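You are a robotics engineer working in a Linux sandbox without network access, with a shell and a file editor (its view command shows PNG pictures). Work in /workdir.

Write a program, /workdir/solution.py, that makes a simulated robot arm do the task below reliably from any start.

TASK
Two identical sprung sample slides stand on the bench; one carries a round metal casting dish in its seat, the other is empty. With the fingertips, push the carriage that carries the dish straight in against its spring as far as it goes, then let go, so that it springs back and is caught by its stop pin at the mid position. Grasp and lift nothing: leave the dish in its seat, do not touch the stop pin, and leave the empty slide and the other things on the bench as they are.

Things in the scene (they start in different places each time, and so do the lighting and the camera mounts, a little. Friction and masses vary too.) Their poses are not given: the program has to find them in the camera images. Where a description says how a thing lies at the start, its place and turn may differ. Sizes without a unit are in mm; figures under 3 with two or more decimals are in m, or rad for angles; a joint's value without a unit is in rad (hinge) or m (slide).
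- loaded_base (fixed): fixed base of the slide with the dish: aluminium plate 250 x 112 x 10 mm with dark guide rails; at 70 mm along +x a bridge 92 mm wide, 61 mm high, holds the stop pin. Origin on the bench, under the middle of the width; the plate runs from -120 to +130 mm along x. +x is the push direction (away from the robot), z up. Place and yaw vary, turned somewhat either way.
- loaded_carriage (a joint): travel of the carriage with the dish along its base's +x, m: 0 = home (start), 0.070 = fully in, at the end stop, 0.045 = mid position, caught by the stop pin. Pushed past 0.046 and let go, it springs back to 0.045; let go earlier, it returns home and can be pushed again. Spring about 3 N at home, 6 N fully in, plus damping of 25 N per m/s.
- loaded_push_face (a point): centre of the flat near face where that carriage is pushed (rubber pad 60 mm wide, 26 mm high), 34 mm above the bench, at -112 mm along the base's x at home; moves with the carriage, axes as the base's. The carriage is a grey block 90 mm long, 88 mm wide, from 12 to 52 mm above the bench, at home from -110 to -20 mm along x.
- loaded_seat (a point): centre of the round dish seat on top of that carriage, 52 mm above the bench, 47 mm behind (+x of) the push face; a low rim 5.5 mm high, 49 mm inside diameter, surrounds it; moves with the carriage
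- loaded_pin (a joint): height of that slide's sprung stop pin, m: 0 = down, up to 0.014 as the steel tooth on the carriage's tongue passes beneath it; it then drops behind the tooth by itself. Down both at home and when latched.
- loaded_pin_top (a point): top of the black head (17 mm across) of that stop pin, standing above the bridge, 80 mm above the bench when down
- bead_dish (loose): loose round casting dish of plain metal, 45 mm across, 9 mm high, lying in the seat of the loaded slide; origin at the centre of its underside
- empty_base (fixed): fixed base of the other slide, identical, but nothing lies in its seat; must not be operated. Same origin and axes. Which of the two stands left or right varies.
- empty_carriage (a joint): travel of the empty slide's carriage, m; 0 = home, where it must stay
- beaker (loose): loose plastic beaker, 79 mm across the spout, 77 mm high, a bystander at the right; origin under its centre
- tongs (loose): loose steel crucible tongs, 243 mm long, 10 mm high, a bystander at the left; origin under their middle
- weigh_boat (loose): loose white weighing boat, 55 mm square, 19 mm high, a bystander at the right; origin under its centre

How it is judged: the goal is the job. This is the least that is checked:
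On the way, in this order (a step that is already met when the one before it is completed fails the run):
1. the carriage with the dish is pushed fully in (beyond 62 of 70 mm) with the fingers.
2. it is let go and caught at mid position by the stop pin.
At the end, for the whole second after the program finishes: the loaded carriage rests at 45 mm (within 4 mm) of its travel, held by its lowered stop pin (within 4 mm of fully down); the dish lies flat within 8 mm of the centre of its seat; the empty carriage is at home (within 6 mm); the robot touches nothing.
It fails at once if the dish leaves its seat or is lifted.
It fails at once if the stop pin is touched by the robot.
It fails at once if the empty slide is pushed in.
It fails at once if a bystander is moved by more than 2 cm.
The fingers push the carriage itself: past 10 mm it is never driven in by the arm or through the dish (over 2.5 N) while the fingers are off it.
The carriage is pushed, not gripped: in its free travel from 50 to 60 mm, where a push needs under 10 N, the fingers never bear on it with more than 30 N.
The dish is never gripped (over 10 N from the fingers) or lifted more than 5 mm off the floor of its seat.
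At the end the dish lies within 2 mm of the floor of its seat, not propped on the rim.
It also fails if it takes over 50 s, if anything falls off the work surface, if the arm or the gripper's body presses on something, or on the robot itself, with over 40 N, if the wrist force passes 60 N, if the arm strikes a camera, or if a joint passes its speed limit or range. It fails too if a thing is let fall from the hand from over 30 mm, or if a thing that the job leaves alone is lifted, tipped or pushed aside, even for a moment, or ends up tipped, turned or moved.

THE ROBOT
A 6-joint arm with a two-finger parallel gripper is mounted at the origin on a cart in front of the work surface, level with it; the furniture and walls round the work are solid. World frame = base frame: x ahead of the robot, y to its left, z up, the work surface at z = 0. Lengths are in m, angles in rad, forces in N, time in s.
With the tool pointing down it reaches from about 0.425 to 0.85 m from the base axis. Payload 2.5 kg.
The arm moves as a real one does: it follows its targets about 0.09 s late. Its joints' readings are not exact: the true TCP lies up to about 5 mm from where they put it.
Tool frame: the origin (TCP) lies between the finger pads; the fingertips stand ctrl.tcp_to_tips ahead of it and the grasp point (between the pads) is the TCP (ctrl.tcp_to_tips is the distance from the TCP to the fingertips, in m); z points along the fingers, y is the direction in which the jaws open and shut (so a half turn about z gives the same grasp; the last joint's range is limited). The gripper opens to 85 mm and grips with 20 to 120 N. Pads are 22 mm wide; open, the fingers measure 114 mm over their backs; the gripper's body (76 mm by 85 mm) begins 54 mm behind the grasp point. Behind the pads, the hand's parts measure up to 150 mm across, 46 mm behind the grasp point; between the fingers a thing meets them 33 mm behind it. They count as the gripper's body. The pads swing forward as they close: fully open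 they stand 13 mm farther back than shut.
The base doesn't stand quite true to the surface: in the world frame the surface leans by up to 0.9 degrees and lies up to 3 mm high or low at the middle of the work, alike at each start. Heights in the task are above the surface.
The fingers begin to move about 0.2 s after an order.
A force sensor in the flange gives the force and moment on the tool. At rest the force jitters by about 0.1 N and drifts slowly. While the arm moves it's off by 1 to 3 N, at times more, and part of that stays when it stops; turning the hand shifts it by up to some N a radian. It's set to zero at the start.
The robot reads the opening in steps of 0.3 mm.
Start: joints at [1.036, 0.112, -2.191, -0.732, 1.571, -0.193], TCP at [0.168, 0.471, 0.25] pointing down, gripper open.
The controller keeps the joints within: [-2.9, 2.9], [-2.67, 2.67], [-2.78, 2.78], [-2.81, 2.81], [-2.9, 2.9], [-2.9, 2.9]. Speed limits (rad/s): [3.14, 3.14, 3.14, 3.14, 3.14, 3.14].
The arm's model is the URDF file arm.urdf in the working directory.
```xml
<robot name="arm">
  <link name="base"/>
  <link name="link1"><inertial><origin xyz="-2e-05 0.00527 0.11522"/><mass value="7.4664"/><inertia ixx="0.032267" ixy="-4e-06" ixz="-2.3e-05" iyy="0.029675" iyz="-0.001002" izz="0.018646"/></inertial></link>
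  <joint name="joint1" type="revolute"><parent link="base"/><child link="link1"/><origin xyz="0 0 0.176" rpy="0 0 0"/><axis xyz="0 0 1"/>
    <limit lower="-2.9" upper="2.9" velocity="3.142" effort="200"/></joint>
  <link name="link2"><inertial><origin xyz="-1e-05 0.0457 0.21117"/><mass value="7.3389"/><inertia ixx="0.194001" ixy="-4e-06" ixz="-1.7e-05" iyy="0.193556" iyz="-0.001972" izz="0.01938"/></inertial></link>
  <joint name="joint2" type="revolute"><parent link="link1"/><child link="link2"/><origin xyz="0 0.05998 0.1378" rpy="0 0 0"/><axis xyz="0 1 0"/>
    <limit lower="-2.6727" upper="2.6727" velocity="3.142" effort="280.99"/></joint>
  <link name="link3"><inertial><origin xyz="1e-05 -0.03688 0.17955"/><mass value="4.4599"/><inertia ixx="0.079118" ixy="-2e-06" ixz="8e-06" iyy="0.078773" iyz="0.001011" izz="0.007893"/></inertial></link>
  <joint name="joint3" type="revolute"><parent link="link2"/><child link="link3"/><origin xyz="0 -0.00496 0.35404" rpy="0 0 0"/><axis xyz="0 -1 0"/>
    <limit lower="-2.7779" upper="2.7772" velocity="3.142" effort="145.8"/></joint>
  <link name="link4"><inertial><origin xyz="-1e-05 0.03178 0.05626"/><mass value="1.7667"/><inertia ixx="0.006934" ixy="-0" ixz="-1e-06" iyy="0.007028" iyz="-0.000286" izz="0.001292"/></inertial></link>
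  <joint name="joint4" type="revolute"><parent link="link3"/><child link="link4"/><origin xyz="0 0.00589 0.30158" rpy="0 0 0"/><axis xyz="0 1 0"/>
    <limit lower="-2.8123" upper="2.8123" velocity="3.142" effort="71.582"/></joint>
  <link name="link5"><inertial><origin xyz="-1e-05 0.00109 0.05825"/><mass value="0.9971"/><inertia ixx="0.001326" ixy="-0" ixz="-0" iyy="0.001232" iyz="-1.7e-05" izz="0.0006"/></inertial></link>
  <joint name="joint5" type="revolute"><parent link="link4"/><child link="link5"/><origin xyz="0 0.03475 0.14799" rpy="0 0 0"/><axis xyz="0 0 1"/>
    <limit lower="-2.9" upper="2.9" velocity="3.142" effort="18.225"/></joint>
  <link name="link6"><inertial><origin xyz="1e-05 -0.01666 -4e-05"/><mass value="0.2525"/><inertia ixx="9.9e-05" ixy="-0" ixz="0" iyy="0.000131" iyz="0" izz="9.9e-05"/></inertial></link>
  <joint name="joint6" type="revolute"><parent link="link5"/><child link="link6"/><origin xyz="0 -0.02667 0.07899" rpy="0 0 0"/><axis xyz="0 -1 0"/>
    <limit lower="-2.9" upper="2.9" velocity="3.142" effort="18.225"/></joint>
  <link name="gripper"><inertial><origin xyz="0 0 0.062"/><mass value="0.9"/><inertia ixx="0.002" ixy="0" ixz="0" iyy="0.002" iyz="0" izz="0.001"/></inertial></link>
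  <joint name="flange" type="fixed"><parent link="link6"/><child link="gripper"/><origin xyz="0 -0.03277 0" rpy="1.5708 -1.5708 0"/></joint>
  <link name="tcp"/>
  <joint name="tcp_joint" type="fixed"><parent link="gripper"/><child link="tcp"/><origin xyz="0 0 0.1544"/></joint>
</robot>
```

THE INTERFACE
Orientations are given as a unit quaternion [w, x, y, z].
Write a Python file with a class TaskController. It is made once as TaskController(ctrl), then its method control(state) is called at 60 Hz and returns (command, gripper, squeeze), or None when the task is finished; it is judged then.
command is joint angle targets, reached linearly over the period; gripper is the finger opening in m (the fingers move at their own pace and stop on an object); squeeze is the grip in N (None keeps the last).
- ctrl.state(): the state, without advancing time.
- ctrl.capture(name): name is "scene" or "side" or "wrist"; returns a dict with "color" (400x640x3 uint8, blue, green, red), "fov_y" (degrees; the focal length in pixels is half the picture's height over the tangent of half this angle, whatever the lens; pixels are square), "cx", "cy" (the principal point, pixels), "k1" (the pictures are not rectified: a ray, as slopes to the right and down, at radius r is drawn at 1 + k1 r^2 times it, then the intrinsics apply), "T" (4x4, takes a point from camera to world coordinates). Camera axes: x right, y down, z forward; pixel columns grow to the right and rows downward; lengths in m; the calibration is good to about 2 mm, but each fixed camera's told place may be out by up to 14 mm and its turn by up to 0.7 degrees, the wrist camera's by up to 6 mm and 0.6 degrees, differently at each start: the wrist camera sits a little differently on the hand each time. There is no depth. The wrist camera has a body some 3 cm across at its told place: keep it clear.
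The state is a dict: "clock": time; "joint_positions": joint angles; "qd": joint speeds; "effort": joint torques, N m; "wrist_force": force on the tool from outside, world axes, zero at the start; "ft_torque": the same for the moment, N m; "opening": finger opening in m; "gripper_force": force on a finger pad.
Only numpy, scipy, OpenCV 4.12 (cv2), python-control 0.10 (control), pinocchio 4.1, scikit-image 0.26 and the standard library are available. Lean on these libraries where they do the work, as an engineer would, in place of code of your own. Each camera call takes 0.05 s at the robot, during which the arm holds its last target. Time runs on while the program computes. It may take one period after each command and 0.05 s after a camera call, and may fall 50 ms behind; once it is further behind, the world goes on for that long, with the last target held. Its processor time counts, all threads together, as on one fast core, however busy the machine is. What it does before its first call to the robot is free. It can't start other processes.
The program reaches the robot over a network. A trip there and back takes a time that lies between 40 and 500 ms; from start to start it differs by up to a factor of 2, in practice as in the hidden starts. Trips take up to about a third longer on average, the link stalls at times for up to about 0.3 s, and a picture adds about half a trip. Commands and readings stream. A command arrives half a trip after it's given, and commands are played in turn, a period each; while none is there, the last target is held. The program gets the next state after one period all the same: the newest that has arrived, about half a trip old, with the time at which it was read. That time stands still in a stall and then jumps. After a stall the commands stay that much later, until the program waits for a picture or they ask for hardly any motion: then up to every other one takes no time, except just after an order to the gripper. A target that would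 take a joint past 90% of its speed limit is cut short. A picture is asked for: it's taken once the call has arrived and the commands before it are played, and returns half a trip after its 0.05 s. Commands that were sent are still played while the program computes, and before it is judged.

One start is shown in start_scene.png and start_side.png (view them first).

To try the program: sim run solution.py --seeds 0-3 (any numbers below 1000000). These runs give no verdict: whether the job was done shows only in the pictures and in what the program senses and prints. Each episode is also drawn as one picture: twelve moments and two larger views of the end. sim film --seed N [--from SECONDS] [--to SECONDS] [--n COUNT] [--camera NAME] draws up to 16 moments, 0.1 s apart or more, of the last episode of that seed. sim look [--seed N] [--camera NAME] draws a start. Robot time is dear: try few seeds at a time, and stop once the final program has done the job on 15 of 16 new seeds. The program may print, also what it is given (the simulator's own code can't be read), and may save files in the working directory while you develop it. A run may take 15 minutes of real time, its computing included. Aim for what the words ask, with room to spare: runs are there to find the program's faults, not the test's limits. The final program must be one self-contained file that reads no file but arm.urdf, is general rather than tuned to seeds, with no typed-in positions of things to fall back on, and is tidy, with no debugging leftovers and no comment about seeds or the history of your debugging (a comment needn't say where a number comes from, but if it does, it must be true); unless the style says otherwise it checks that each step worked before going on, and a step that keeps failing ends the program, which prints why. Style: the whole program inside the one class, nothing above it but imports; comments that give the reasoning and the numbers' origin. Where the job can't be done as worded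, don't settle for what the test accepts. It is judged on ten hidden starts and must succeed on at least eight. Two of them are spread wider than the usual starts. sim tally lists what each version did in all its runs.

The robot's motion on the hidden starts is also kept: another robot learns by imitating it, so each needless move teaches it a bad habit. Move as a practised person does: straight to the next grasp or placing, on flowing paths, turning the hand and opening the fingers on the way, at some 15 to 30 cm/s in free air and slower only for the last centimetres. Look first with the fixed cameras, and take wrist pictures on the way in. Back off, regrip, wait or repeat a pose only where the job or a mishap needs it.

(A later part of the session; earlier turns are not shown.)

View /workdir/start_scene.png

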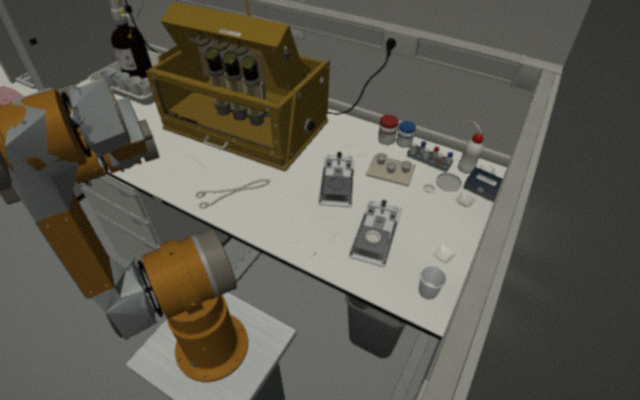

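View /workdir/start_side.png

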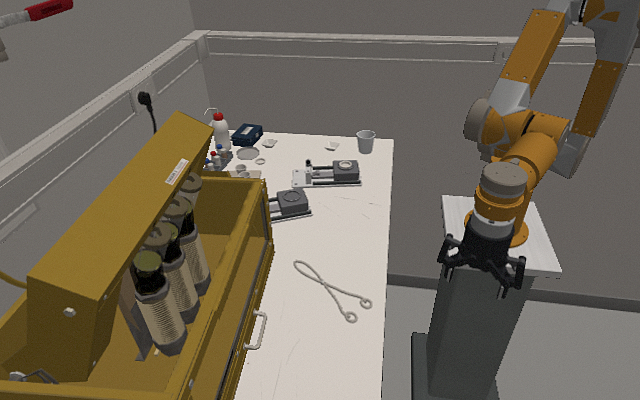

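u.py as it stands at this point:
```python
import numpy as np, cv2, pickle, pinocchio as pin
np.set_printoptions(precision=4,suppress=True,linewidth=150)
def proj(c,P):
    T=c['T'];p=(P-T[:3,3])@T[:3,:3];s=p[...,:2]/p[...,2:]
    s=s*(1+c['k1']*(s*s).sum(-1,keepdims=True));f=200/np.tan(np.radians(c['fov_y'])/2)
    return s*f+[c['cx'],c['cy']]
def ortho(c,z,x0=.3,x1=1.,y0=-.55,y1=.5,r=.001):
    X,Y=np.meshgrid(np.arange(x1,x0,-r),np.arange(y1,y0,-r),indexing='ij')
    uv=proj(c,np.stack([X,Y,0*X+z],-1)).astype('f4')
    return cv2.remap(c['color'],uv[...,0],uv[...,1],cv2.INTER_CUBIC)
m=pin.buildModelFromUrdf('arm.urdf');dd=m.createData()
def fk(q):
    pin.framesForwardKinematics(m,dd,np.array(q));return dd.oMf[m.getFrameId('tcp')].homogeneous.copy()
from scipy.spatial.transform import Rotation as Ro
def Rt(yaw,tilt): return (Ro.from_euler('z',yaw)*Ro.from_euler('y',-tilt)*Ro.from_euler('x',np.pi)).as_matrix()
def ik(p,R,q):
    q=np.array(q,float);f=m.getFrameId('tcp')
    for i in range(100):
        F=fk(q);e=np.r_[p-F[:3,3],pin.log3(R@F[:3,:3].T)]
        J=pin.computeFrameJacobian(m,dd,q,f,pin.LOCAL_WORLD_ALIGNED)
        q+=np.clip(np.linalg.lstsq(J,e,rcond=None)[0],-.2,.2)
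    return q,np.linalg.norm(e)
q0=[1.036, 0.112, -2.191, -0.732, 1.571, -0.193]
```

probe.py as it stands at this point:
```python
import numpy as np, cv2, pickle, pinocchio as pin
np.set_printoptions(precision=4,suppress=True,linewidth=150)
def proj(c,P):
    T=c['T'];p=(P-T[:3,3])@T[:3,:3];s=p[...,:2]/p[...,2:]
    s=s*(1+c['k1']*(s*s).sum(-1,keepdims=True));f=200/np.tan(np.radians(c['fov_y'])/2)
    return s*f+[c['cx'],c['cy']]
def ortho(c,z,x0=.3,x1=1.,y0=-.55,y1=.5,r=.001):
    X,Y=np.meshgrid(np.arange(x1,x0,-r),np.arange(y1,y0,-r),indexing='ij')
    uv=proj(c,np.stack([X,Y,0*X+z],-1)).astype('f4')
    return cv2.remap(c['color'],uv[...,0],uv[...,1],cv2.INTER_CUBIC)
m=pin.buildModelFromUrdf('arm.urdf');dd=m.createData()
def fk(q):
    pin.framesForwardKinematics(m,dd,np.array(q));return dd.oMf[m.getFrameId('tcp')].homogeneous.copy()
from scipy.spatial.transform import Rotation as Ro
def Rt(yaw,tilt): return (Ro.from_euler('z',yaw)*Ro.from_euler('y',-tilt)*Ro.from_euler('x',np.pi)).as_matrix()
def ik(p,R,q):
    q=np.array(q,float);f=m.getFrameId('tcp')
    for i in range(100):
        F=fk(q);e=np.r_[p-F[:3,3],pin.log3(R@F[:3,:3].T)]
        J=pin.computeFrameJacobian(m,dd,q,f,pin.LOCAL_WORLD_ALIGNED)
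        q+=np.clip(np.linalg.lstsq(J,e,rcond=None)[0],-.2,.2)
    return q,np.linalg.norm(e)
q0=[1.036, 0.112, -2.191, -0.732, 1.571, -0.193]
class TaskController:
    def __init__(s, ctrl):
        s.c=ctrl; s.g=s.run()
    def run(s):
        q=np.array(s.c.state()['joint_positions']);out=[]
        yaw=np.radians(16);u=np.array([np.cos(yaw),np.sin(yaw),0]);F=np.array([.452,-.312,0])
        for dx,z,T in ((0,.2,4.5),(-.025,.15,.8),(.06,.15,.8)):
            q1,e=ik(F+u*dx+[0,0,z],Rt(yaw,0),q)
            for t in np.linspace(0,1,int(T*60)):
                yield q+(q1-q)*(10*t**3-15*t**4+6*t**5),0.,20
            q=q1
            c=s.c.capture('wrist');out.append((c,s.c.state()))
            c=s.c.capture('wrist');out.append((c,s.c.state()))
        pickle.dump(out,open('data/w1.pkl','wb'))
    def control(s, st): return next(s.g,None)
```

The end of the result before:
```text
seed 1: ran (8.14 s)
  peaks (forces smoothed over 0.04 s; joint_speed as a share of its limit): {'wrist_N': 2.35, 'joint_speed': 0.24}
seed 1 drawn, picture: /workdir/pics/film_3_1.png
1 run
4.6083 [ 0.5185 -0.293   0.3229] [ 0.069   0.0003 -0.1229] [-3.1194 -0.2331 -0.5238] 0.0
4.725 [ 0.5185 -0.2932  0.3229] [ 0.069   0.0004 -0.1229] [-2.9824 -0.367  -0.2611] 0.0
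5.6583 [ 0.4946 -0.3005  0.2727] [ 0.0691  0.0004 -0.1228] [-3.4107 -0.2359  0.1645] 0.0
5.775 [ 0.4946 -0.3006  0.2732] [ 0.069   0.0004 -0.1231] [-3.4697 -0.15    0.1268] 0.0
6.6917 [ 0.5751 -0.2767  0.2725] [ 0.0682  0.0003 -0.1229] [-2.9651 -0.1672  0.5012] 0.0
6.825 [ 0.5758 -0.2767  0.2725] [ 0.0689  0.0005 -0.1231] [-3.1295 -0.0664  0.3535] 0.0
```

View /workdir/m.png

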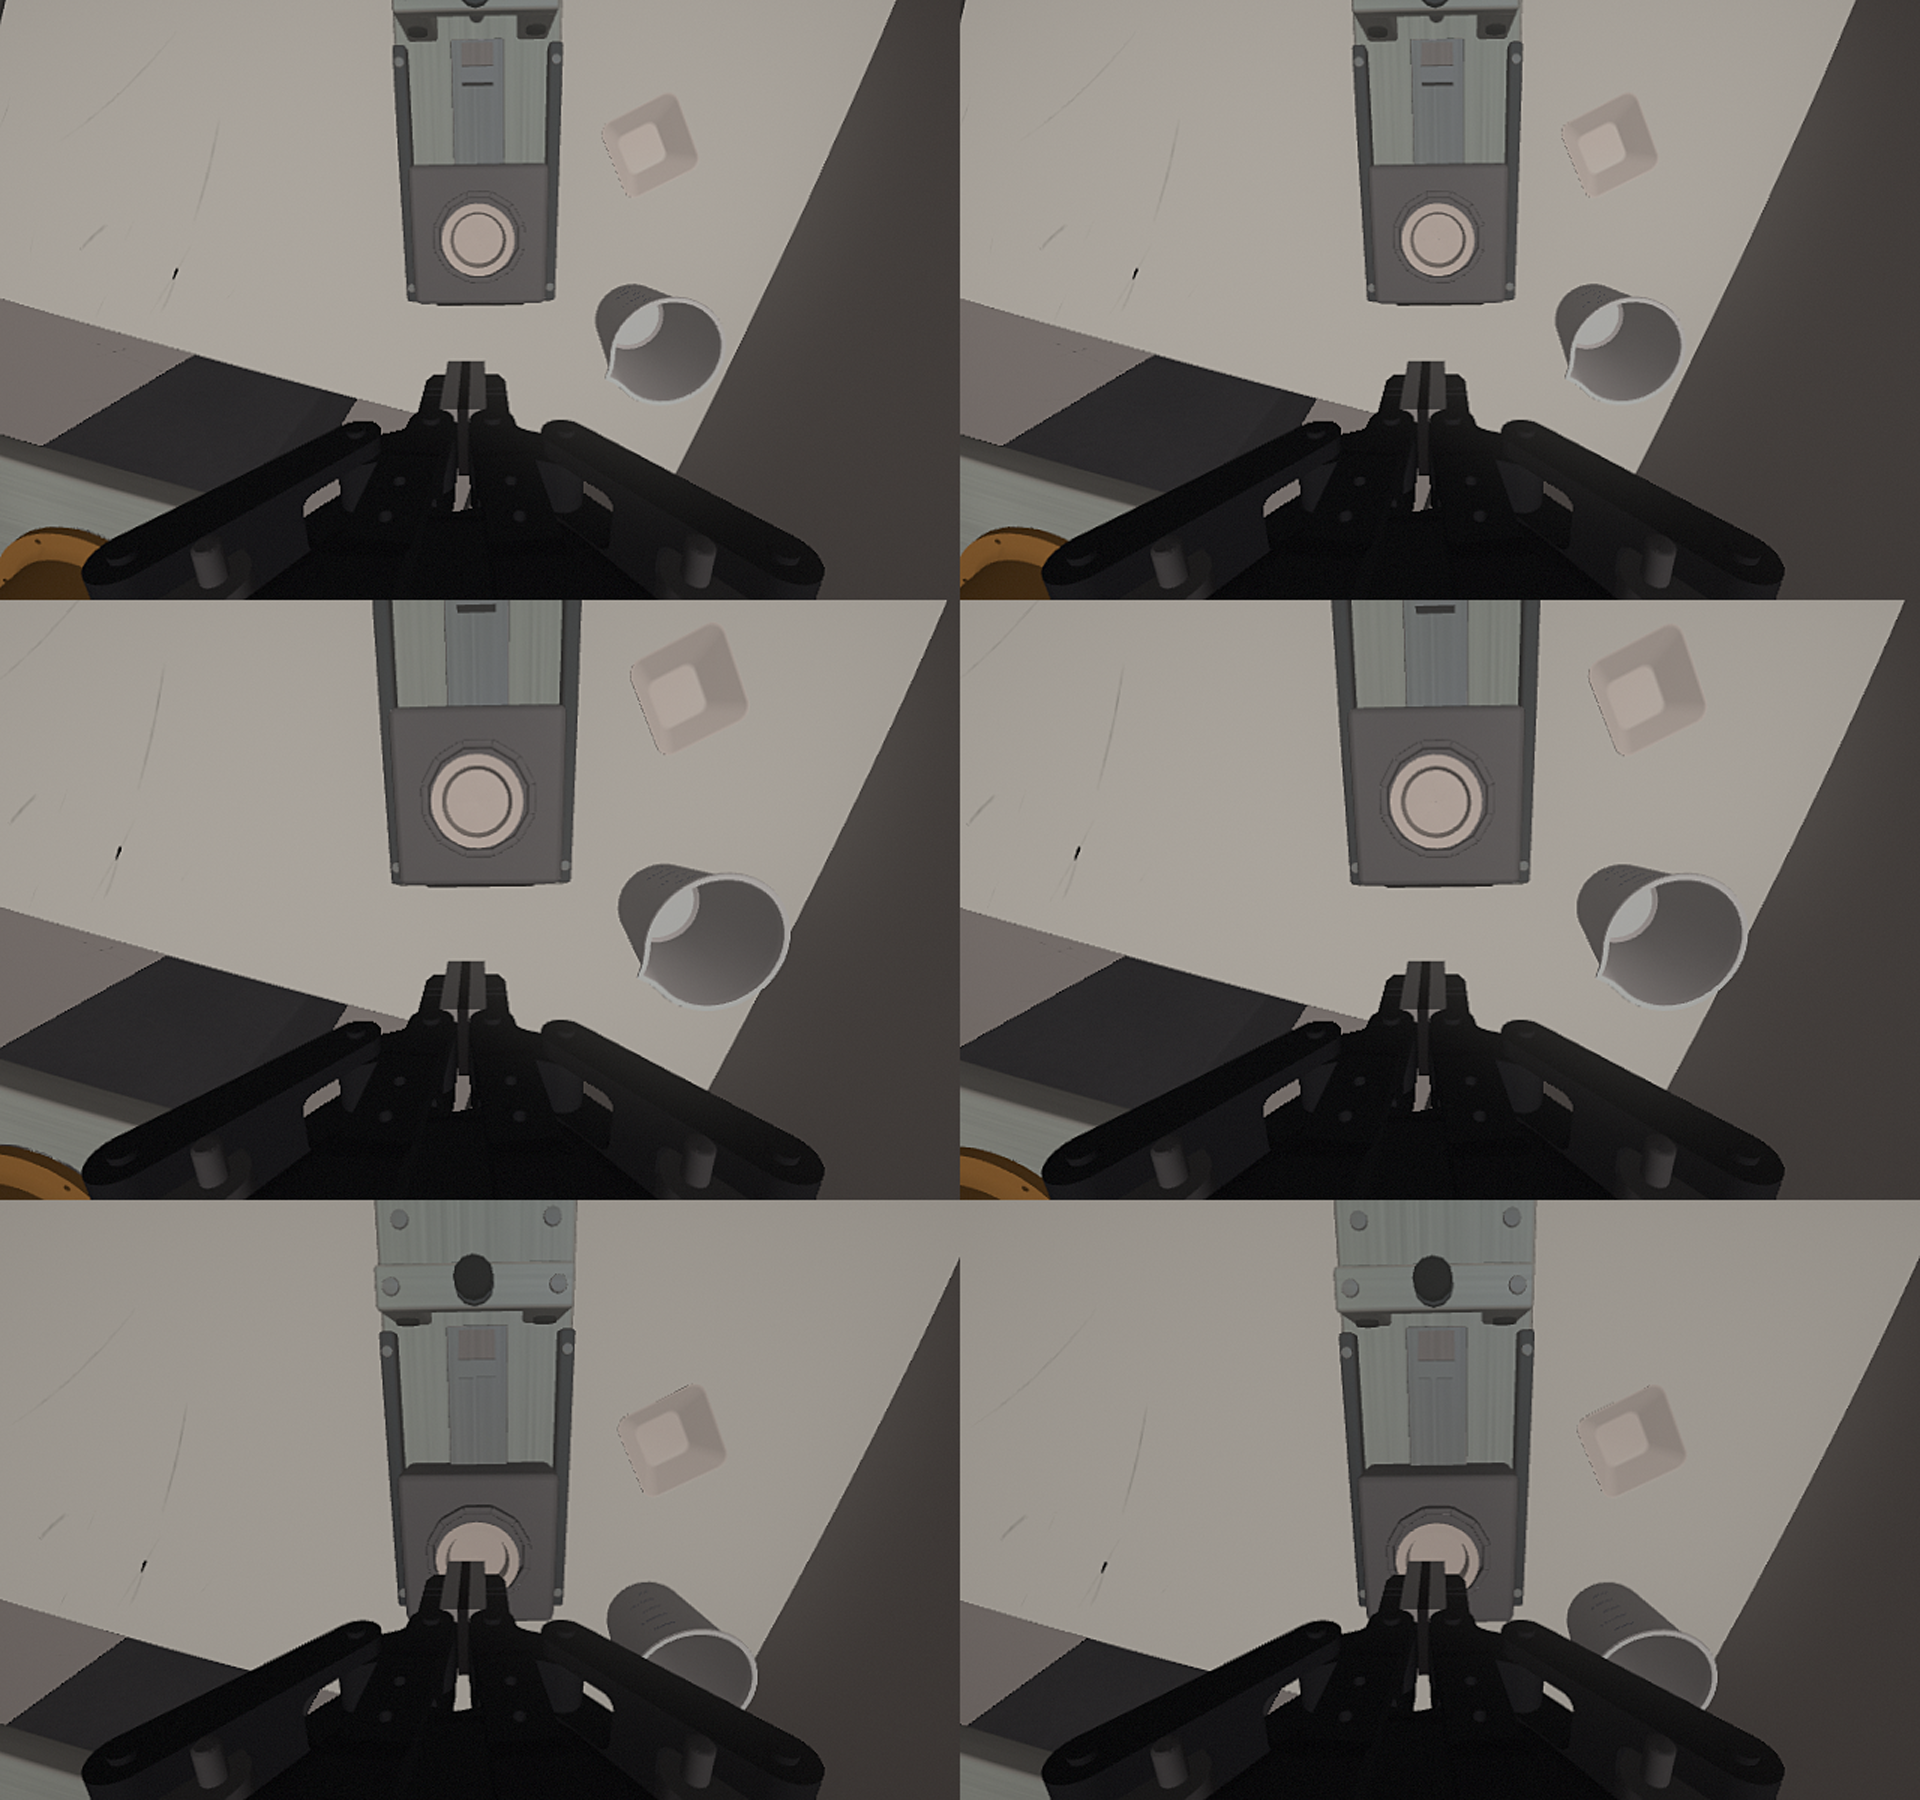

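```bash
cd /workdir; cat > meas.py <<'E'
from u import *
import matplotlib; matplotlib.use('Agg'); import matplotlib.pyplot as plt
o=pickle.load(open('data/w1.pkl','rb'))
yaw=np.radians(17);R=Ro.from_euler('z',yaw).as_matrix();F=np.array([.452,-.312,0])
fig,ax=plt.subplots(4,2,figsize=(20,20))
for a,(i,z) in zip(ax.flat,[(3,.052),(5,.052),(3,.02),(5,.02),(1,.052),(5,.061),(1,.02),(5,.01)]):
    c=o[i][0]
    X,Y=np.meshgrid(np.arange(-.03,.26,.0003),np.arange(.07,-.08,-.0003))
    uv=proj(c,np.stack([X,Y,0*X+z],-1)@R.T+F).astype('f4')
    a.imshow(cv2.remap(c['color'],uv[...,0],uv[...,1],cv2.INTER_CUBIC)[...,::-1],extent=(-30,260,-80,70));a.set_title(f'{i} {z}')
    a.set_xticks(range(-30,260,10));a.set_yticks(range(-80,70,10));a.grid(alpha=.25)
plt.tight_layout();plt.savefig('m.png')
E
python3 meas.py
```

View /workdir/m.png

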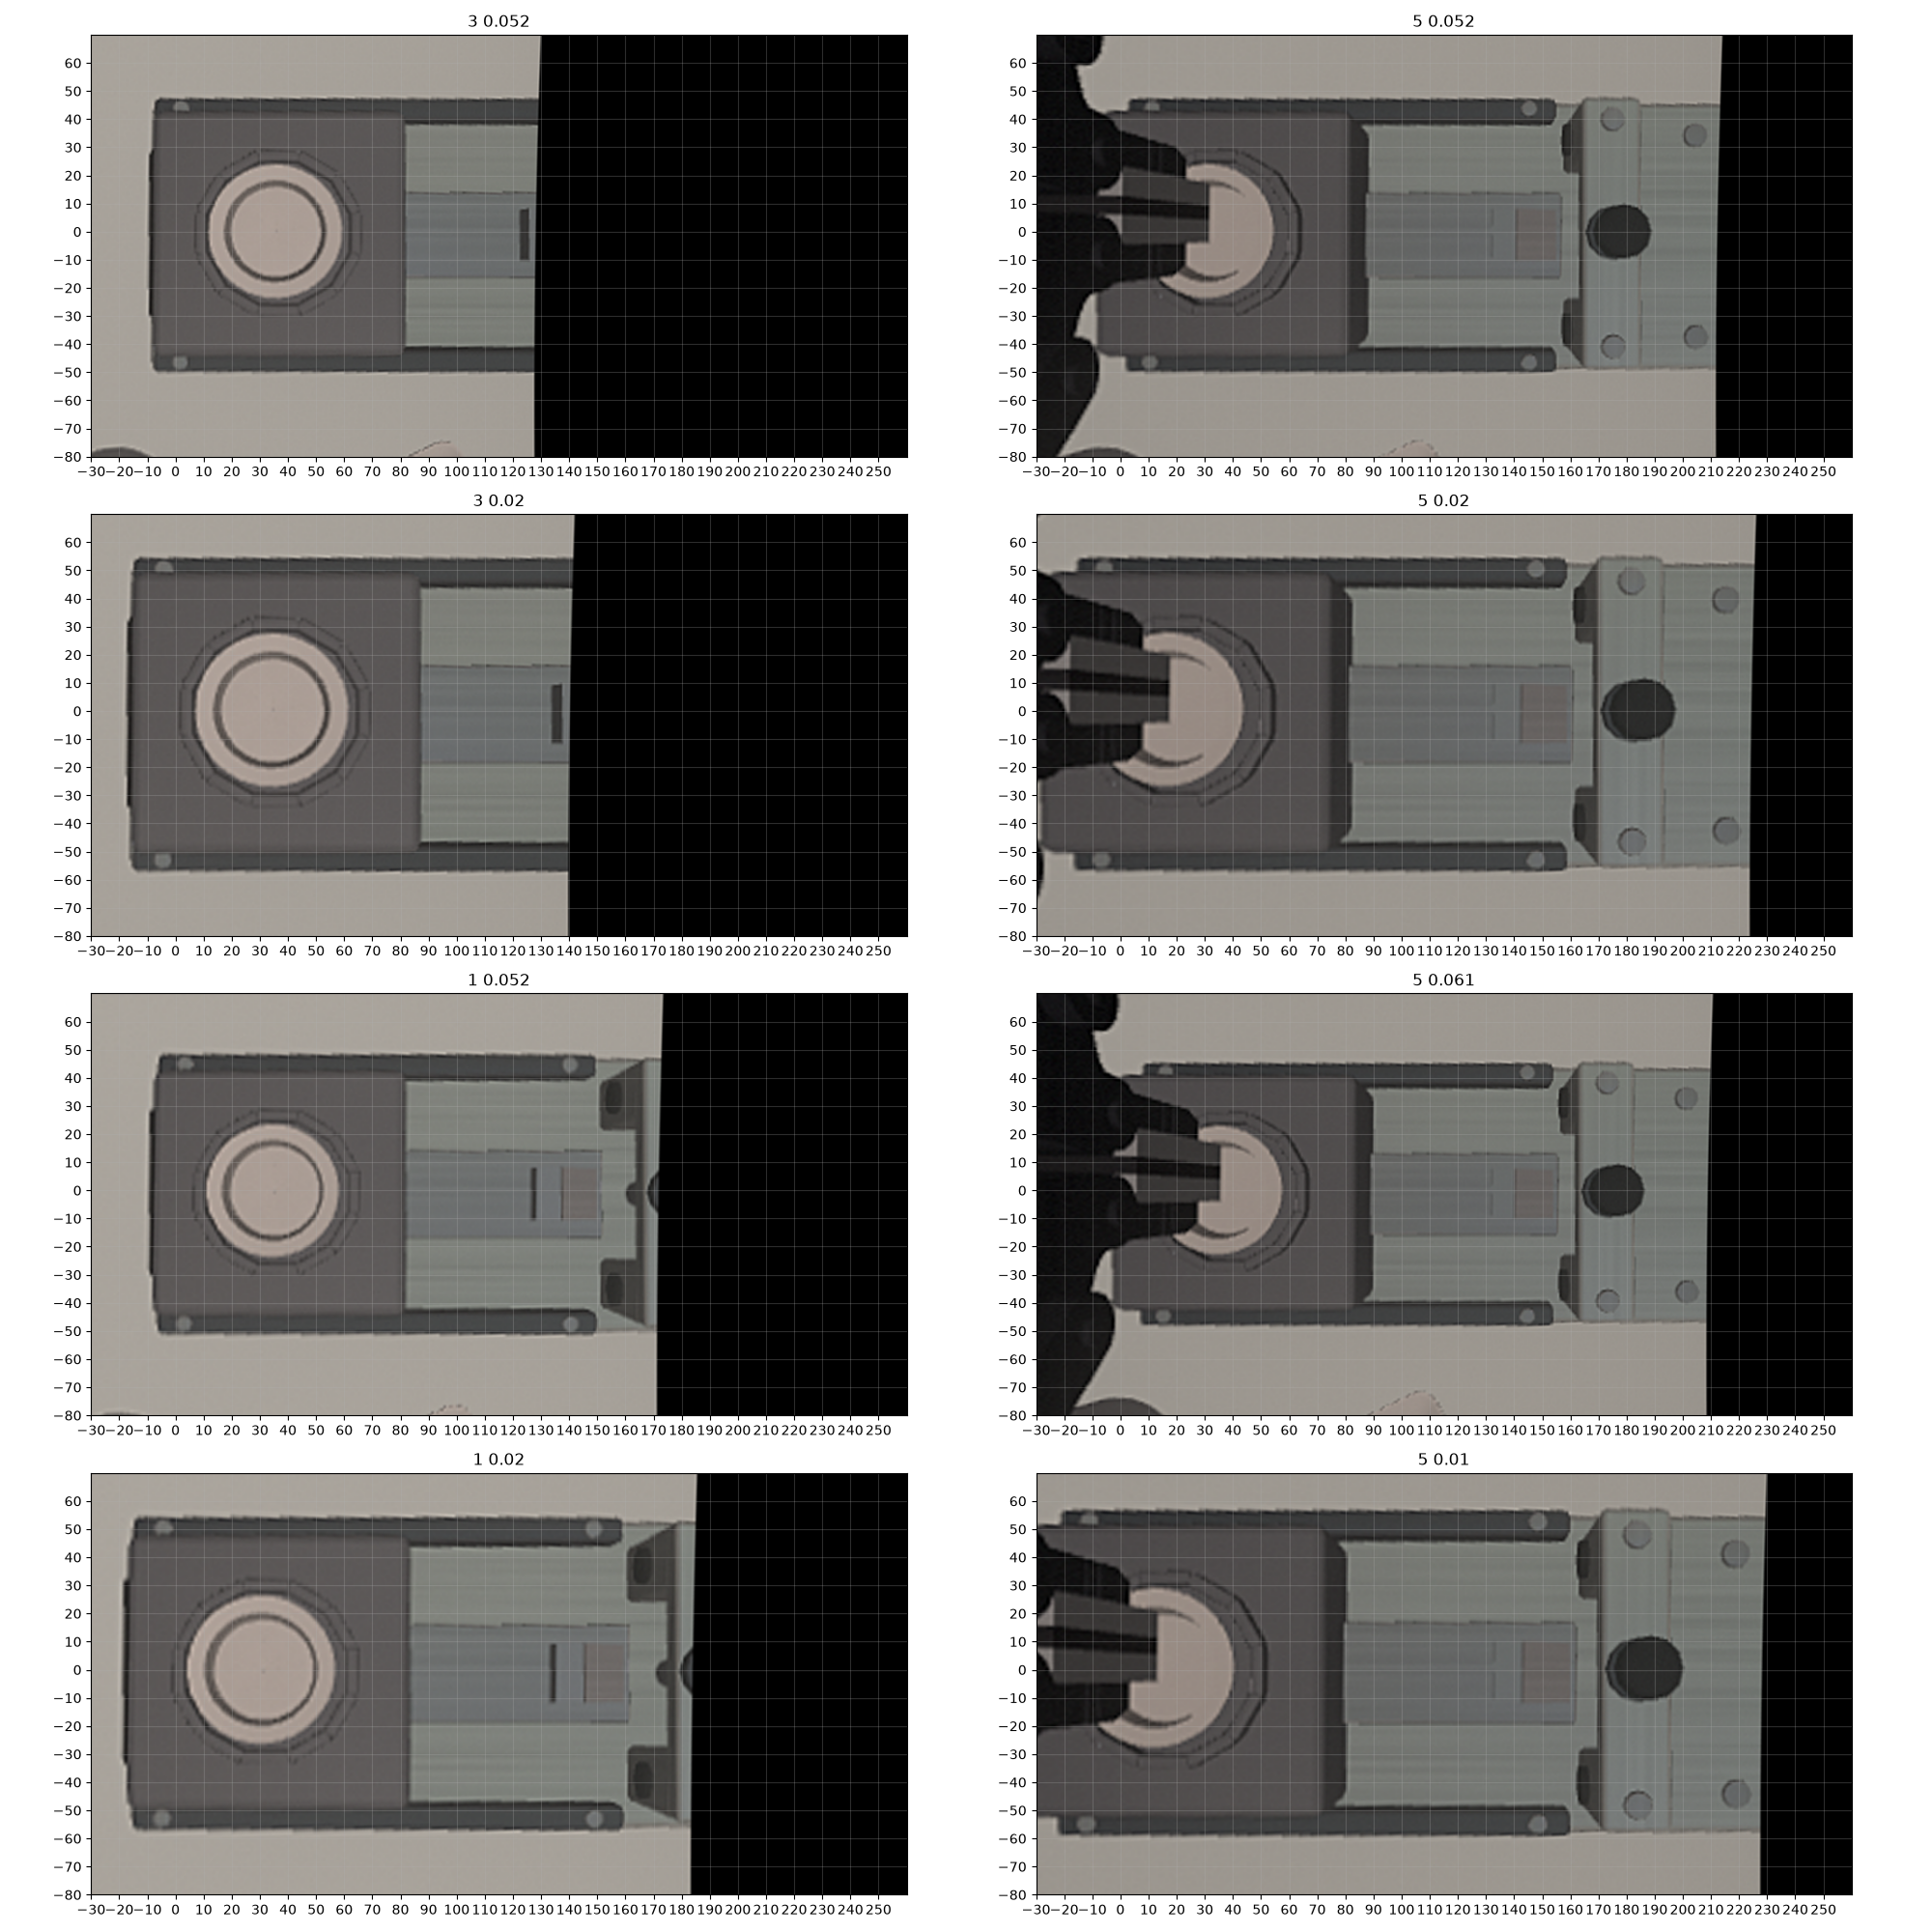

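```bash
cd /workdir; cat > solution.py <<'E'
import cv2
import numpy as np
import pinocchio as pin
from scipy.interpolate import BPoly
from scipy.ndimage import gaussian_filter1d, map_coordinates
from scipy.optimize import least_squares


class TaskController:
    """Push the slide that carries the dish to its end stop and let it latch at mid travel.

    A fixed camera picks the slide. One wrist picture on the way in places it well enough to
    touch. The shut fingers, pointing down, push until the wrist feels the end stop, and then
    withdraw. A wrist picture from the end of the withdrawal shows whether the pin has caught.

    A pose, of a slide or of the TCP, is (x, y, z, yaw). The tool always points down with its
    x axis, the camera's side, along that yaw. Units are m, rad, s and N.
    """

    class Failure(Exception):
        """A step that cannot be completed; the message says why."""

    DT = 1 / 60
    ATTEMPTS = 3

    # The slide in its base's frame, from the task's description.
    FACE_X = -0.112
    SEAT = np.array([-0.065, 0.0, 0.052])
    STROKE = 0.070
    LATCH = 0.045

    # The slide as boxes, in painting order: x, y and z ranges in mm, then the brightness of top
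    # and sides as a share of the bench's. The brightnesses, and the sizes of rails, tongue and
    # bridge posts, are estimates from pictures; the other sizes are from the description.
    BOXES = (
        (-120, 130, -56, 56, 0, 10, 0.75, 0.45),    # plate
        (-117, 56, 46, 56, 10, 20, 0.35, 0.20),     # rails
        (-117, 56, -56, -46, 10, 20, 0.35, 0.20),
        (60, 80, 26, 46, 10, 51, 0.75, 0.40),       # bridge
        (60, 80, -46, -26, 10, 51, 0.75, 0.40),
        (60, 80, -46, 46, 51, 61, 0.75, 0.40),
        (63, 77, -7, 7, 61, 80, 0.15, 0.10),        # pin head, as a square within its circle
        (-20, 55, -16, 16, 20, 30, 0.62, 0.40),     # tongue
        (-112, -110, -30, 30, 21, 47, 0.10, 0.10),  # rubber pad
        (-110, -20, -44, 44, 12, 52, 0.42, 0.25),   # carriage
    )

    # The tips run 28 mm above the bench: on the rubber pad (21 to 47 mm), 18 mm clear of the
    # plate, and with the wide parts of the hand (65 mm further up) above dish and beaker.
    TIP_HEIGHT = 0.028
    PAD_HALF_WIDTH = 0.011
    # Gap left between fingers and push face on the way down and up: twice the wrist camera's
    # worst error (6 mm, and 0.6 degrees over 0.22 m).
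    GAP = 0.016
    # From this TCP height the wrist camera sees the whole carriage beyond the fingers, and the
    # tips are well above the pins (80 mm) and the beaker (77 mm).
    LOOK_HEIGHT = 0.15

    FREE_SPEED = 0.28
    TOUCH_SPEED = 0.04
    PUSH_SPEED = 0.07
    CREEP_SPEED = 0.01
    ACCELERATION = 0.7
    STOP_FORCE = 14.0
    BUMP_FORCE = 20.0

    def __init__(self, ctrl):
        cv2.setNumThreads(1)
        self.ctrl = ctrl
        self.model = pin.buildModelFromUrdf("arm.urdf")
        self.data = self.model.createData()
        self.tcp = self.model.getFrameId("tcp")
        self.state = ctrl.state()
        self.joints = np.array(self.state["joint_positions"], float)
        self.target = self.tcp_pose(self.joints)
        self.opening = self.state["opening"]
        self.steps = self.job()

    def control(self, state):
        self.state = state
        try:
            return next(self.steps, None)
        except self.Failure as reason:
            print(f"Stopped: {reason}.")
            return None

    # ---------------------------------------------------------------- the job

    def job(self):
        slide = yield from self.go_to_loaded_slide()
        travel = 0.0
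        for _ in range(self.ATTEMPTS):
            reached_stop = yield from self.push(slide, travel)
            yield from self.withdraw(slide, self.LATCH)
            seen = yield from self.look(self.shifted(slide, self.LATCH / 2))
            if seen is None:
                raise self.Failure("the carriage with its dish cannot be seen after the push")
            travel = self.along(slide, seen)
            if reached_stop and abs(travel - self.LATCH) < 0.004:
                print(f"Done: end stop felt, carriage latched at {1000 * travel:.1f} mm.")
                return
            slide = self.shifted(seen, -travel)
            yield from self.travel(self.look_pose(slide, travel))
        raise self.Failure(f"no full push and latch in {self.ATTEMPTS} tries")

    def go_to_loaded_slide(self):
        """Bring the hand over the slide with the dish and return that slide's pose."""
        for camera in ("scene", "side", "scene"):
            guess = self.find_loaded_slide(self.ctrl.capture(camera))
            if guess is None:
                continue
            self.opening = 0.0
            yield from self.travel(self.look_pose(guess, 0.0))
            slide = yield from self.look(guess)
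            if slide is not None:
                return slide
        raise self.Failure("no slide with a dish in its seat was found")

    def look(self, guess):
        """Pose of the base if its carriage were at home, from the wrist camera, or None."""
        for _ in range(self.ATTEMPTS):
            yield from self.hold(0.05)
            pose = self.fit_carriage(self.ctrl.capture("wrist"), guess)
            if pose is not None:
                return pose
        return None

    def push(self, slide, travel):
        down = self.swoop(self.target, self.push_pose(slide, travel - self.GAP),
                          self.push_pose(slide, travel - self.GAP / 2))
        yield from self.follow(down, end_speed=self.TOUCH_SPEED)
        s, speed = travel - self.GAP / 2, self.TOUCH_SPEED
        axis = self.rotation(slide[3])[:, 0]
        origin = self.push_pose(slide, 0.0)
        rest = self.state["wrist_force"].copy()
        while s < self.STROKE + 0.012:
            force = -(self.state["wrist_force"] - rest) @ axis
            if force > self.STOP_FORCE:
                return True
            at = self.along(origin, self.tcp_pose(self.state["joint_positions"]))
            speed = self.TOUCH_SPEED if s < 0.058 else 0.006
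            s += speed * self.DT
            yield self.command(self.push_pose(slide, s))
        return False

    def withdraw(self, slide, travel):
        """Back straight off, the carriage following on its spring, then up and away."""
        clear = self.push_pose(slide, travel - self.GAP / 2)
        up = self.swoop(self.look_pose(slide, travel), self.push_pose(slide, travel - self.GAP), clear)
        back = np.linspace(self.target, clear, 30, endpoint=False)
        limits = np.r_[np.full(len(back), self.PUSH_SPEED), np.full(len(up), self.FREE_SPEED)]
        yield from self.follow(np.vstack([back, up[::-1]]), limits, guarded=False)

    # ---------------------------------------------------------------- poses

    @staticmethod
    def rotation(yaw):
        return pin.rpy.rpyToMatrix(0.0, 0.0, float(yaw))

    def to_world(self, pose, points):
        return points @ self.rotation(pose[3]).T + pose[:3]

    def shifted(self, pose, ahead, up=0.0):
        return np.r_[self.to_world(pose, np.array([ahead, 0.0, up])), pose[3]]

    def along(self, pose, other):
        """How far `other` lies ahead of `pose`."""
        return (other[:3] - pose[:3]) @ self.rotation(pose[3])[:, 0]

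    def push_pose(self, slide, travel):
        """TCP pose with the fingers on the push face at this travel of the carriage."""
        return self.shifted(slide, self.FACE_X - self.PAD_HALF_WIDTH + travel,
                            self.TIP_HEIGHT + self.ctrl.tcp_to_tips)

    def look_pose(self, slide, travel):
        return self.shifted(slide, self.FACE_X - self.PAD_HALF_WIDTH + travel - self.GAP,
                            self.LOOK_HEIGHT)

    def tcp_pose(self, joints):
        pin.framesForwardKinematics(self.model, self.data, np.asarray(joints, float))
        frame = self.data.oMf[self.tcp]
        return np.r_[frame.translation, np.arctan2(frame.rotation[1, 0], frame.rotation[0, 0])]

    # ---------------------------------------------------------------- motion

    def command(self, pose):
        """One period's command for a TCP pose: Newton steps from the last joint target."""
        turn = pin.rpy.rpyToMatrix(np.pi, 0.0, float(pose[3]))
        joints = self.joints.copy()
        for _ in range(3):
            pin.framesForwardKinematics(self.model, self.data, joints)
            frame = self.data.oMf[self.tcp]
            error = np.r_[pose[:3] - frame.translation, pin.log3(turn @ frame.rotation.T)]
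            jacobian = pin.computeFrameJacobian(self.model, self.data, joints, self.tcp,
                                                pin.LOCAL_WORLD_ALIGNED)
            joints += np.linalg.solve(jacobian, error)
        if np.any(np.abs(joints) > self.model.upperPositionLimit - 0.02):
            raise self.Failure("the slide is out of the arm's reach")
        self.joints, self.target = joints, np.array(pose)
        return joints, self.opening, 20.0

    def hold(self, seconds):
        for _ in range(round(seconds / self.DT)):
            yield self.command(self.target)

    def travel(self, goal):
        """Swing round the base to `goal`: a straight line would cut inside the arm's reach."""
        ends = [(np.hypot(p[0], p[1]), np.arctan2(p[1], p[0]), p[2], p[3]) for p in (self.target, goal)]
        radius, bearing, z, yaw = np.linspace(*ends, 200).T
        yield from self.follow(np.c_[radius * np.cos(bearing), radius * np.sin(bearing), z, yaw])

    @staticmethod
    def swoop(top, corner, end):
        """Bezier path from `top` down towards `corner`, which it rounds to finish level at `end`."""
        above = corner + [0.0, 0.0, 0.6 * (top[2] - corner[2]), 0.0]
        controls = np.array([top, above, corner, corner, end])
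        return BPoly(controls[:, None], [0, 1])(np.linspace(0, 1, 100))

    def follow(self, path, limits=None, end_speed=0.0, guarded=True):
        """Run along a list of TCP poses from rest, within the limits of speed and acceleration."""
        # A turn of the hand counts as travel at 0.15 m radius, so it too is paced.
        steps = np.linalg.norm(np.diff(path, axis=0) * [1, 1, 1, 0.15], axis=1) + 1e-9
        speed = np.full(len(path), self.FREE_SPEED) if limits is None else limits.copy()
        speed[0], speed[-1] = 0.0, end_speed
        gain = 2 * self.ACCELERATION * np.r_[0.0, np.cumsum(steps)]
        speed = np.sqrt(np.min(speed ** 2 + np.abs(gain[:, None] - gain), axis=1))
        times = np.r_[0.0, np.cumsum(2 * steps / (speed[1:] + speed[:-1]))]
        ticks = np.linspace(0, times[-1], int(times[-1] / self.DT) + 2)[1:]
        # Within a step the acceleration is constant.
        index = np.minimum(np.searchsorted(times, ticks) - 1, len(steps) - 1)
        elapsed = ticks - times[index]
        now = np.interp(ticks, times, speed)
        share = (speed[index] + now) / 2 * elapsed / steps[index]
        poses = path[index] + share[:, None] * (path[index + 1] - path[index])
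        rest = np.array(self.state["wrist_force"])
        for pose in poses:
            if guarded and np.linalg.norm(self.state["wrist_force"] - rest) > self.BUMP_FORCE:
                raise self.Failure("the hand met something on its way")
            yield self.command(pose)

    # ---------------------------------------------------------------- vision

    @staticmethod
    def project(picture, points):
        """Pixel (column, row) of world points."""
        frame = np.asarray(picture["T"])
        local = (points - frame[:3, 3]) @ frame[:3, :3]
        slopes = local[..., :2] / local[..., 2:]
        slopes = slopes * (1 + picture["k1"] * np.sum(slopes ** 2, axis=-1, keepdims=True))
        focal = picture["color"].shape[0] / 2 / np.tan(np.radians(picture["fov_y"]) / 2)
        return focal * slopes + [picture["cx"], picture["cy"]]

    def brightness(self, picture, points):
        """Grey level at which world points appear."""
        if "grey" not in picture:
            picture["grey"] = cv2.cvtColor(picture["color"], cv2.COLOR_BGR2GRAY).astype(np.float32)
        pixels = np.moveaxis(self.project(picture, points), -1, 0)
        return map_coordinates(picture["grey"], pixels[::-1], order=1, mode="nearest")

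    def plan_view(self, picture, centre, half, cell):
        """The picture redrawn from above on the plane of the seats; rows run along x."""
        x, y = np.mgrid[-half[0]:half[0] + 1, -half[1]:half[1] + 1] * cell
        return self.brightness(picture, centre + np.stack([x, y, 0 * x], axis=-1))

    def drawing(self, picture, seat, yaw, half, cell):
        """How a slide with its seat at `seat` would look in a plan view, and the part to compare."""
        eye = np.asarray(picture["T"])[:3, 3]
        pose = np.r_[seat - self.rotation(yaw) @ self.SEAT, yaw]
        image = np.full((2 * half + 1,) * 2, 200, np.uint8)
        for *size, top, side in self.BOXES:
            corners = np.array([(x, y, z) for z in size[4:] for x in size[:2] for y in size[2:4]])
            rays = self.to_world(pose, corners / 1000) - eye
            flat = eye + rays * (seat[2] - eye[2]) / rays[:, 2:] - seat
            cells = np.round(16 * (flat[:, 1::-1] / cell + half)).astype(np.int32)
            for outline, shade in ((cells, side), (cells[4:], top)):
                cv2.fillConvexPoly(image, cv2.convexHull(outline), 200 * shade, shift=4)
        margin = 2 * round(0.014 / cell) + 1
        mask = cv2.dilate(np.uint8(image < 200), np.ones((margin, margin), np.uint8))
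        # The seat is left out, so that a slide matches equally well with or without the dish.
        cv2.circle(mask, (half, half), round(0.028 / cell), 0, -1)
        return cv2.GaussianBlur(np.float32(image), (0, 0), 0.003 / cell), np.float32(mask)

    def match(self, picture, centre, reach, yaws, cell):
        """Correlation with the drawing for seats within `reach` of `centre`, at the best of `yaws`.

        Returns flat arrays of scores and of the slide poses they belong to.
        """
        half = round(0.25 / cell)
        span = np.round(np.array(reach) / cell).astype(int)
        view = self.plan_view(picture, centre, span + half, cell)
        scores = []
        for yaw in yaws:
            image, mask = self.drawing(picture, centre, yaw, half, cell)
            column, row, width, height = cv2.boundingRect(np.uint8(mask))
            part = np.s_[row:row + height, column:column + width]
            window = view[row:row + height + 2 * span[0], column:column + width + 2 * span[1]]
            scores.append(cv2.matchTemplate(window, image[part], cv2.TM_CCOEFF_NORMED, mask=mask[part]))
        scores = np.nan_to_num(np.array(scores), posinf=0.0, neginf=0.0).reshape(len(yaws), -1)
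        x, y = np.mgrid[-span[0]:span[0] + 1, -span[1]:span[1] + 1].reshape(2, -1) * cell
        seats = centre + np.c_[x, y, 0 * x]
        return scores.max(axis=0), seats, np.asarray(yaws)[scores.argmax(axis=0)]

    def dish_contrast(self, picture, seat):
        """Brightness of the seat's middle over that of the carriage round it: about 1 if empty."""
        angles = np.linspace(0, 2 * np.pi, 24, endpoint=False)
        ring = np.c_[np.cos(angles), np.sin(angles), 0 * angles]
        inside = [self.brightness(picture, seat + [0, 0, 0.005] + r * ring) for r in (0.005, 0.011, 0.020)]
        return np.mean(inside) / np.median(self.brightness(picture, seat + 0.036 * ring))

    def find_loaded_slide(self, picture):
        """Rough pose of the slide with the dish in a fixed camera's picture, or None."""
        # The search covers the bench within the arm's reach, and slides that point away from it.
        scores, seats, yaws = self.match(picture, np.array([0.60, 0.0, self.SEAT[2]]), (0.25, 0.48),
                                         np.radians(np.arange(-72, 73, 8)), 0.006)
        found = []
        for _ in range(3):
            best = np.argmax(scores)
            scores[np.linalg.norm(seats - seats[best], axis=1) < 0.09] = -1.0
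            # Drawn again at its own place, the slide gets its true perspective.
            near = self.match(picture, seats[best], (0.018, 0.018),
                              yaws[best] + np.radians(np.arange(-10, 11, 2.5)), 0.003)
            score, seat, yaw = (values[np.argmax(near[0])] for values in near)
            found.append((score, self.dish_contrast(picture, seat), seat, yaw))
        self.found = found
        loaded = [entry for entry in found if entry[0] > 0.65 and entry[1] > 1.2]
        if not loaded:
            return None
        _, _, seat, yaw = max(loaded, key=lambda entry: entry[1])
        return np.r_[seat - self.rotation(yaw) @ self.SEAT, yaw]

    def fit_carriage(self, picture, guess):
        """Pose of the slide from its carriage in a wrist picture; None if it, or the dish, is missing."""
        pose = self.spot_carriage(picture, guess)
        # Edges that are dark inside and bright outside: two ends in mm, and the outward direction.
        edges = [((-100, 56 * side, 20), (0, 56 * side, 20), (0, side, 0)) for side in (-1, 1)]       # rails
        edges += [((-20, 20 * side, 51), (-20, 36 * side, 51), (1, 0, 0)) for side in (-1, 1)]        # carriage
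        edges += [((-112, 2 * side, 47), (-112, 26 * side, 47), (-1, 0, 0)) for side in (-1, 1)]      # pad
        points = np.vstack([np.linspace(a, b, 14) for a, b, _ in edges]) / 1000
        normals = np.repeat([normal for *_, normal in edges], 14, axis=0)
        for reach in (0.010, 0.004):
            offsets = np.linspace(-reach, reach, 81)
            lines = self.to_world(pose, points[:, None] + offsets[:, None] * normals[:, None])
            rise = gaussian_filter1d(self.brightness(picture, lines), 0.0006 / (offsets[1] - offsets[0]),
                                     axis=1, order=1, mode="nearest")
            hits = self.project(picture, lines[np.arange(len(points)), rise.argmax(axis=1)])
            across = self.project(picture, lines[:, -1]) - self.project(picture, lines[:, 0])
            across /= np.linalg.norm(across, axis=1, keepdims=True)

            def misses(trial):
                return np.sum((self.project(picture, self.to_world(trial, points)) - hits) * across, axis=1)

            fit = least_squares(misses, pose, loss="cauchy", x_scale=[1, 1, 3, 15], max_nfev=20)
            pose = fit.x
        # Each pair of edges must be found, to within 1.5 pixels, along most of its length.
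        support = np.mean(np.abs(fit.fun).reshape(3, -1) < 1.5, axis=1)
        dish = self.dish_contrast(picture, self.to_world(pose, self.SEAT))
        self.fit_info = support, dish, np.std(fit.fun)
        return pose if support.min() > 0.6 and abs(pose[2]) < 0.02 and dish > 1.2 else None

    def spot_carriage(self, picture, guess):
        """`guess` moved to where the carriage's dark square shows best, within 50 mm."""
        cell, half, span = 0.002, 30, 25
        x, y = np.mgrid[-half - span:half + span + 1, -half - span:half + span + 1] * cell
        grid = self.SEAT + np.stack([x, y, 0 * x], axis=-1)
        view = self.brightness(picture, self.to_world(guess, grid))
        x, y = np.abs(np.mgrid[-half:half + 1, -half:half + 1] * cell)
        # Seen from the looking height, the rails' outer edges lie 49 mm out in the seat's plane.
        image = np.float32((x > 0.045) | (y > 0.049) | (np.hypot(x, y) < 0.023))
        mask = np.float32((x < 0.045) | (y < 0.036))
        scores = cv2.matchTemplate(view, image, cv2.TM_CCOEFF_NORMED, mask=mask)
        best = np.unravel_index(np.argmax(np.nan_to_num(scores, posinf=0.0)), scores.shape)
        return np.r_[self.to_world(guess, np.r_[(np.array(best) - span) * cell, 0.0]), guess[3]]
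E
cat > tv.py <<'E'
from u import *
import time,solution
class C:
    tcp_to_tips=.019
    def state(s): return dict(joint_positions=q0,opening=.085)
t=solution.TaskController(C())
if __name__=='__main__':
  D=[pickle.load(open(f'data/g_{i}.pkl','rb')) for i in (0,1)]
  P=[d[n] for d in D for n in('scene','side')]+[dict(D[0]['scene'],color=cv2.imread(f'pics/look_{i}.png')) for i in [3,4,5,6,*range(9,21)]]
  for p in P:
    t0=time.process_time();g=t.find_loaded_slide(p);print(round(time.process_time()-t0,3),g,[(round(float(a),2),round(float(b),2)) for a,b,_,_ in t.found])
  g=t.find_loaded_slide(D[0]['scene'])
  for c,s in pickle.load(open('data/w1.pkl','rb')):
    t0=time.process_time();print(t.fit_carriage(c,g+[.02,-.02,0,.06]),t.fit_info,time.process_time()-t0)
E
OMP_NUM_THREADS=1 python3 tv.py
```

```text
0.172 [ 0.5575 -0.2791  0.      0.2793] [(0.93, 0.97), (0.95, 1.98), (0.49, 0.93)]
0.17 [ 0.5455 -0.2851  0.      0.2793] [(0.9, 1.67), (0.68, 0.96), (0.47, 1.48)]
0.168 [ 0.5709  0.0542  0.     -0.1833] [(0.94, 1.88), (0.94, 0.97), (0.47, 0.9)]
0.172 [ 0.5918  0.0656  0.     -0.192 ] [(0.9, 0.96), (0.7, 1.89), (0.5, 1.08)]
0.166 [ 0.6367 -0.1747  0.      0.3665] [(0.92, 0.97), (0.92, 1.77), (0.47, 1.03)]
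0.168 [ 0.5924  0.078   0.     -0.1396] [(0.93, 1.81), (0.93, 0.99), (0.5, 1.01)]
0.171 [ 0.5705 -0.2908  0.     -0.3752] [(0.9, 0.97), (0.89, 1.78), (0.46, 1.13)]
0.173 [0.5762 0.0212 0.     0.2356] [(0.94, 1.71), (0.93, 0.97), (0.45, 1.04)]
0.18 [ 0.6035 -0.1648  0.     -0.3752] [(0.91, 0.98), (0.91, 1.79), (0.5, 1.0)]
0.175 [ 0.5329  0.0026  0.     -0.0524] [(0.87, 1.58), (0.87, 0.97), (0.45, 1.04)]
0.172 [ 0.5523 -0.1954  0.      0.2269] [(0.94, 0.97), (0.94, 1.67), (0.5, 1.0)]
0.172 [ 0.5726 -0.0338  0.     -0.6021] [(0.94, 1.64), (0.91, 0.99), (0.49, 1.01)]
0.172 [ 0.5336  0.088   0.     -0.5149] [(0.92, 2.15), (0.91, 0.98), (0.47, 0.98)]
0.17 [ 0.5689 -0.1378  0.     -0.0436] [(0.9, 0.99), (0.9, 2.08), (0.52, 1.0)]
0.169 [ 0.6319 -0.1018  0.     -0.0436] [(0.94, 0.99), (0.93, 2.01), (0.47, 0.95)]
0.171 [ 0.5382 -0.127   0.      0.4625] [(0.93, 0.99), (0.94, 1.69), (0.46, 1.0)]
0.173 [ 0.5396  0.031   0.     -0.5149] [(0.93, 1.86), (0.92, 0.97), (0.5, 0.98)]
0.167 [ 0.5449 -0.1682  0.      0.0436] [(0.93, 0.98), (0.92, 1.86), (0.48, 0.89)]
0.166 [0.5894 0.075  0.     0.1396] [(0.92, 1.96), (0.94, 0.98), (0.47, 0.95)]
0.168 [ 0.6205 -0.1229  0.     -0.2793] [(0.9, 0.98), (0.9, 1.63), (0.48, 0.98)]
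[ 0.5498 -0.2836  0.0017  0.2962] (array([1., 1., 1.]), np.float32(1.7765841), np.float64(0.3931666104472279)) 0.011950148999999577
[ 0.5498 -0.2836  0.0015  0.296 ] (array([1., 1., 1.]), np.float32(1.7752401), np.float64(0.3984965867598108)) 0.011026167999999892
[ 0.5496 -0.2834  0.0012  0.2981] (array([1., 1., 1.]), np.float32(1.819249), np.float64(0.3655740734976357)) 0.010746038999999818
[ 0.5496 -0.2835  0.0013  0.2965] (array([1., 1., 1.]), np.float32(1.8200451), np.float64(0.3717298383832344)) 0.01082269800000013
[ 0.5553 -0.2818 -0.0022  0.294 ] (array([1.    , 1.    , 0.6786]), np.float32(1.5713098), np.float64(0.9335488701492414)) 0.011328279000000663
[ 0.5553 -0.2818 -0.0027  0.2935] (array([1.    , 1.    , 0.6429]), np.float32(1.5538776), np.float64(0.9846412631297817)) 0.011490648999999742
```

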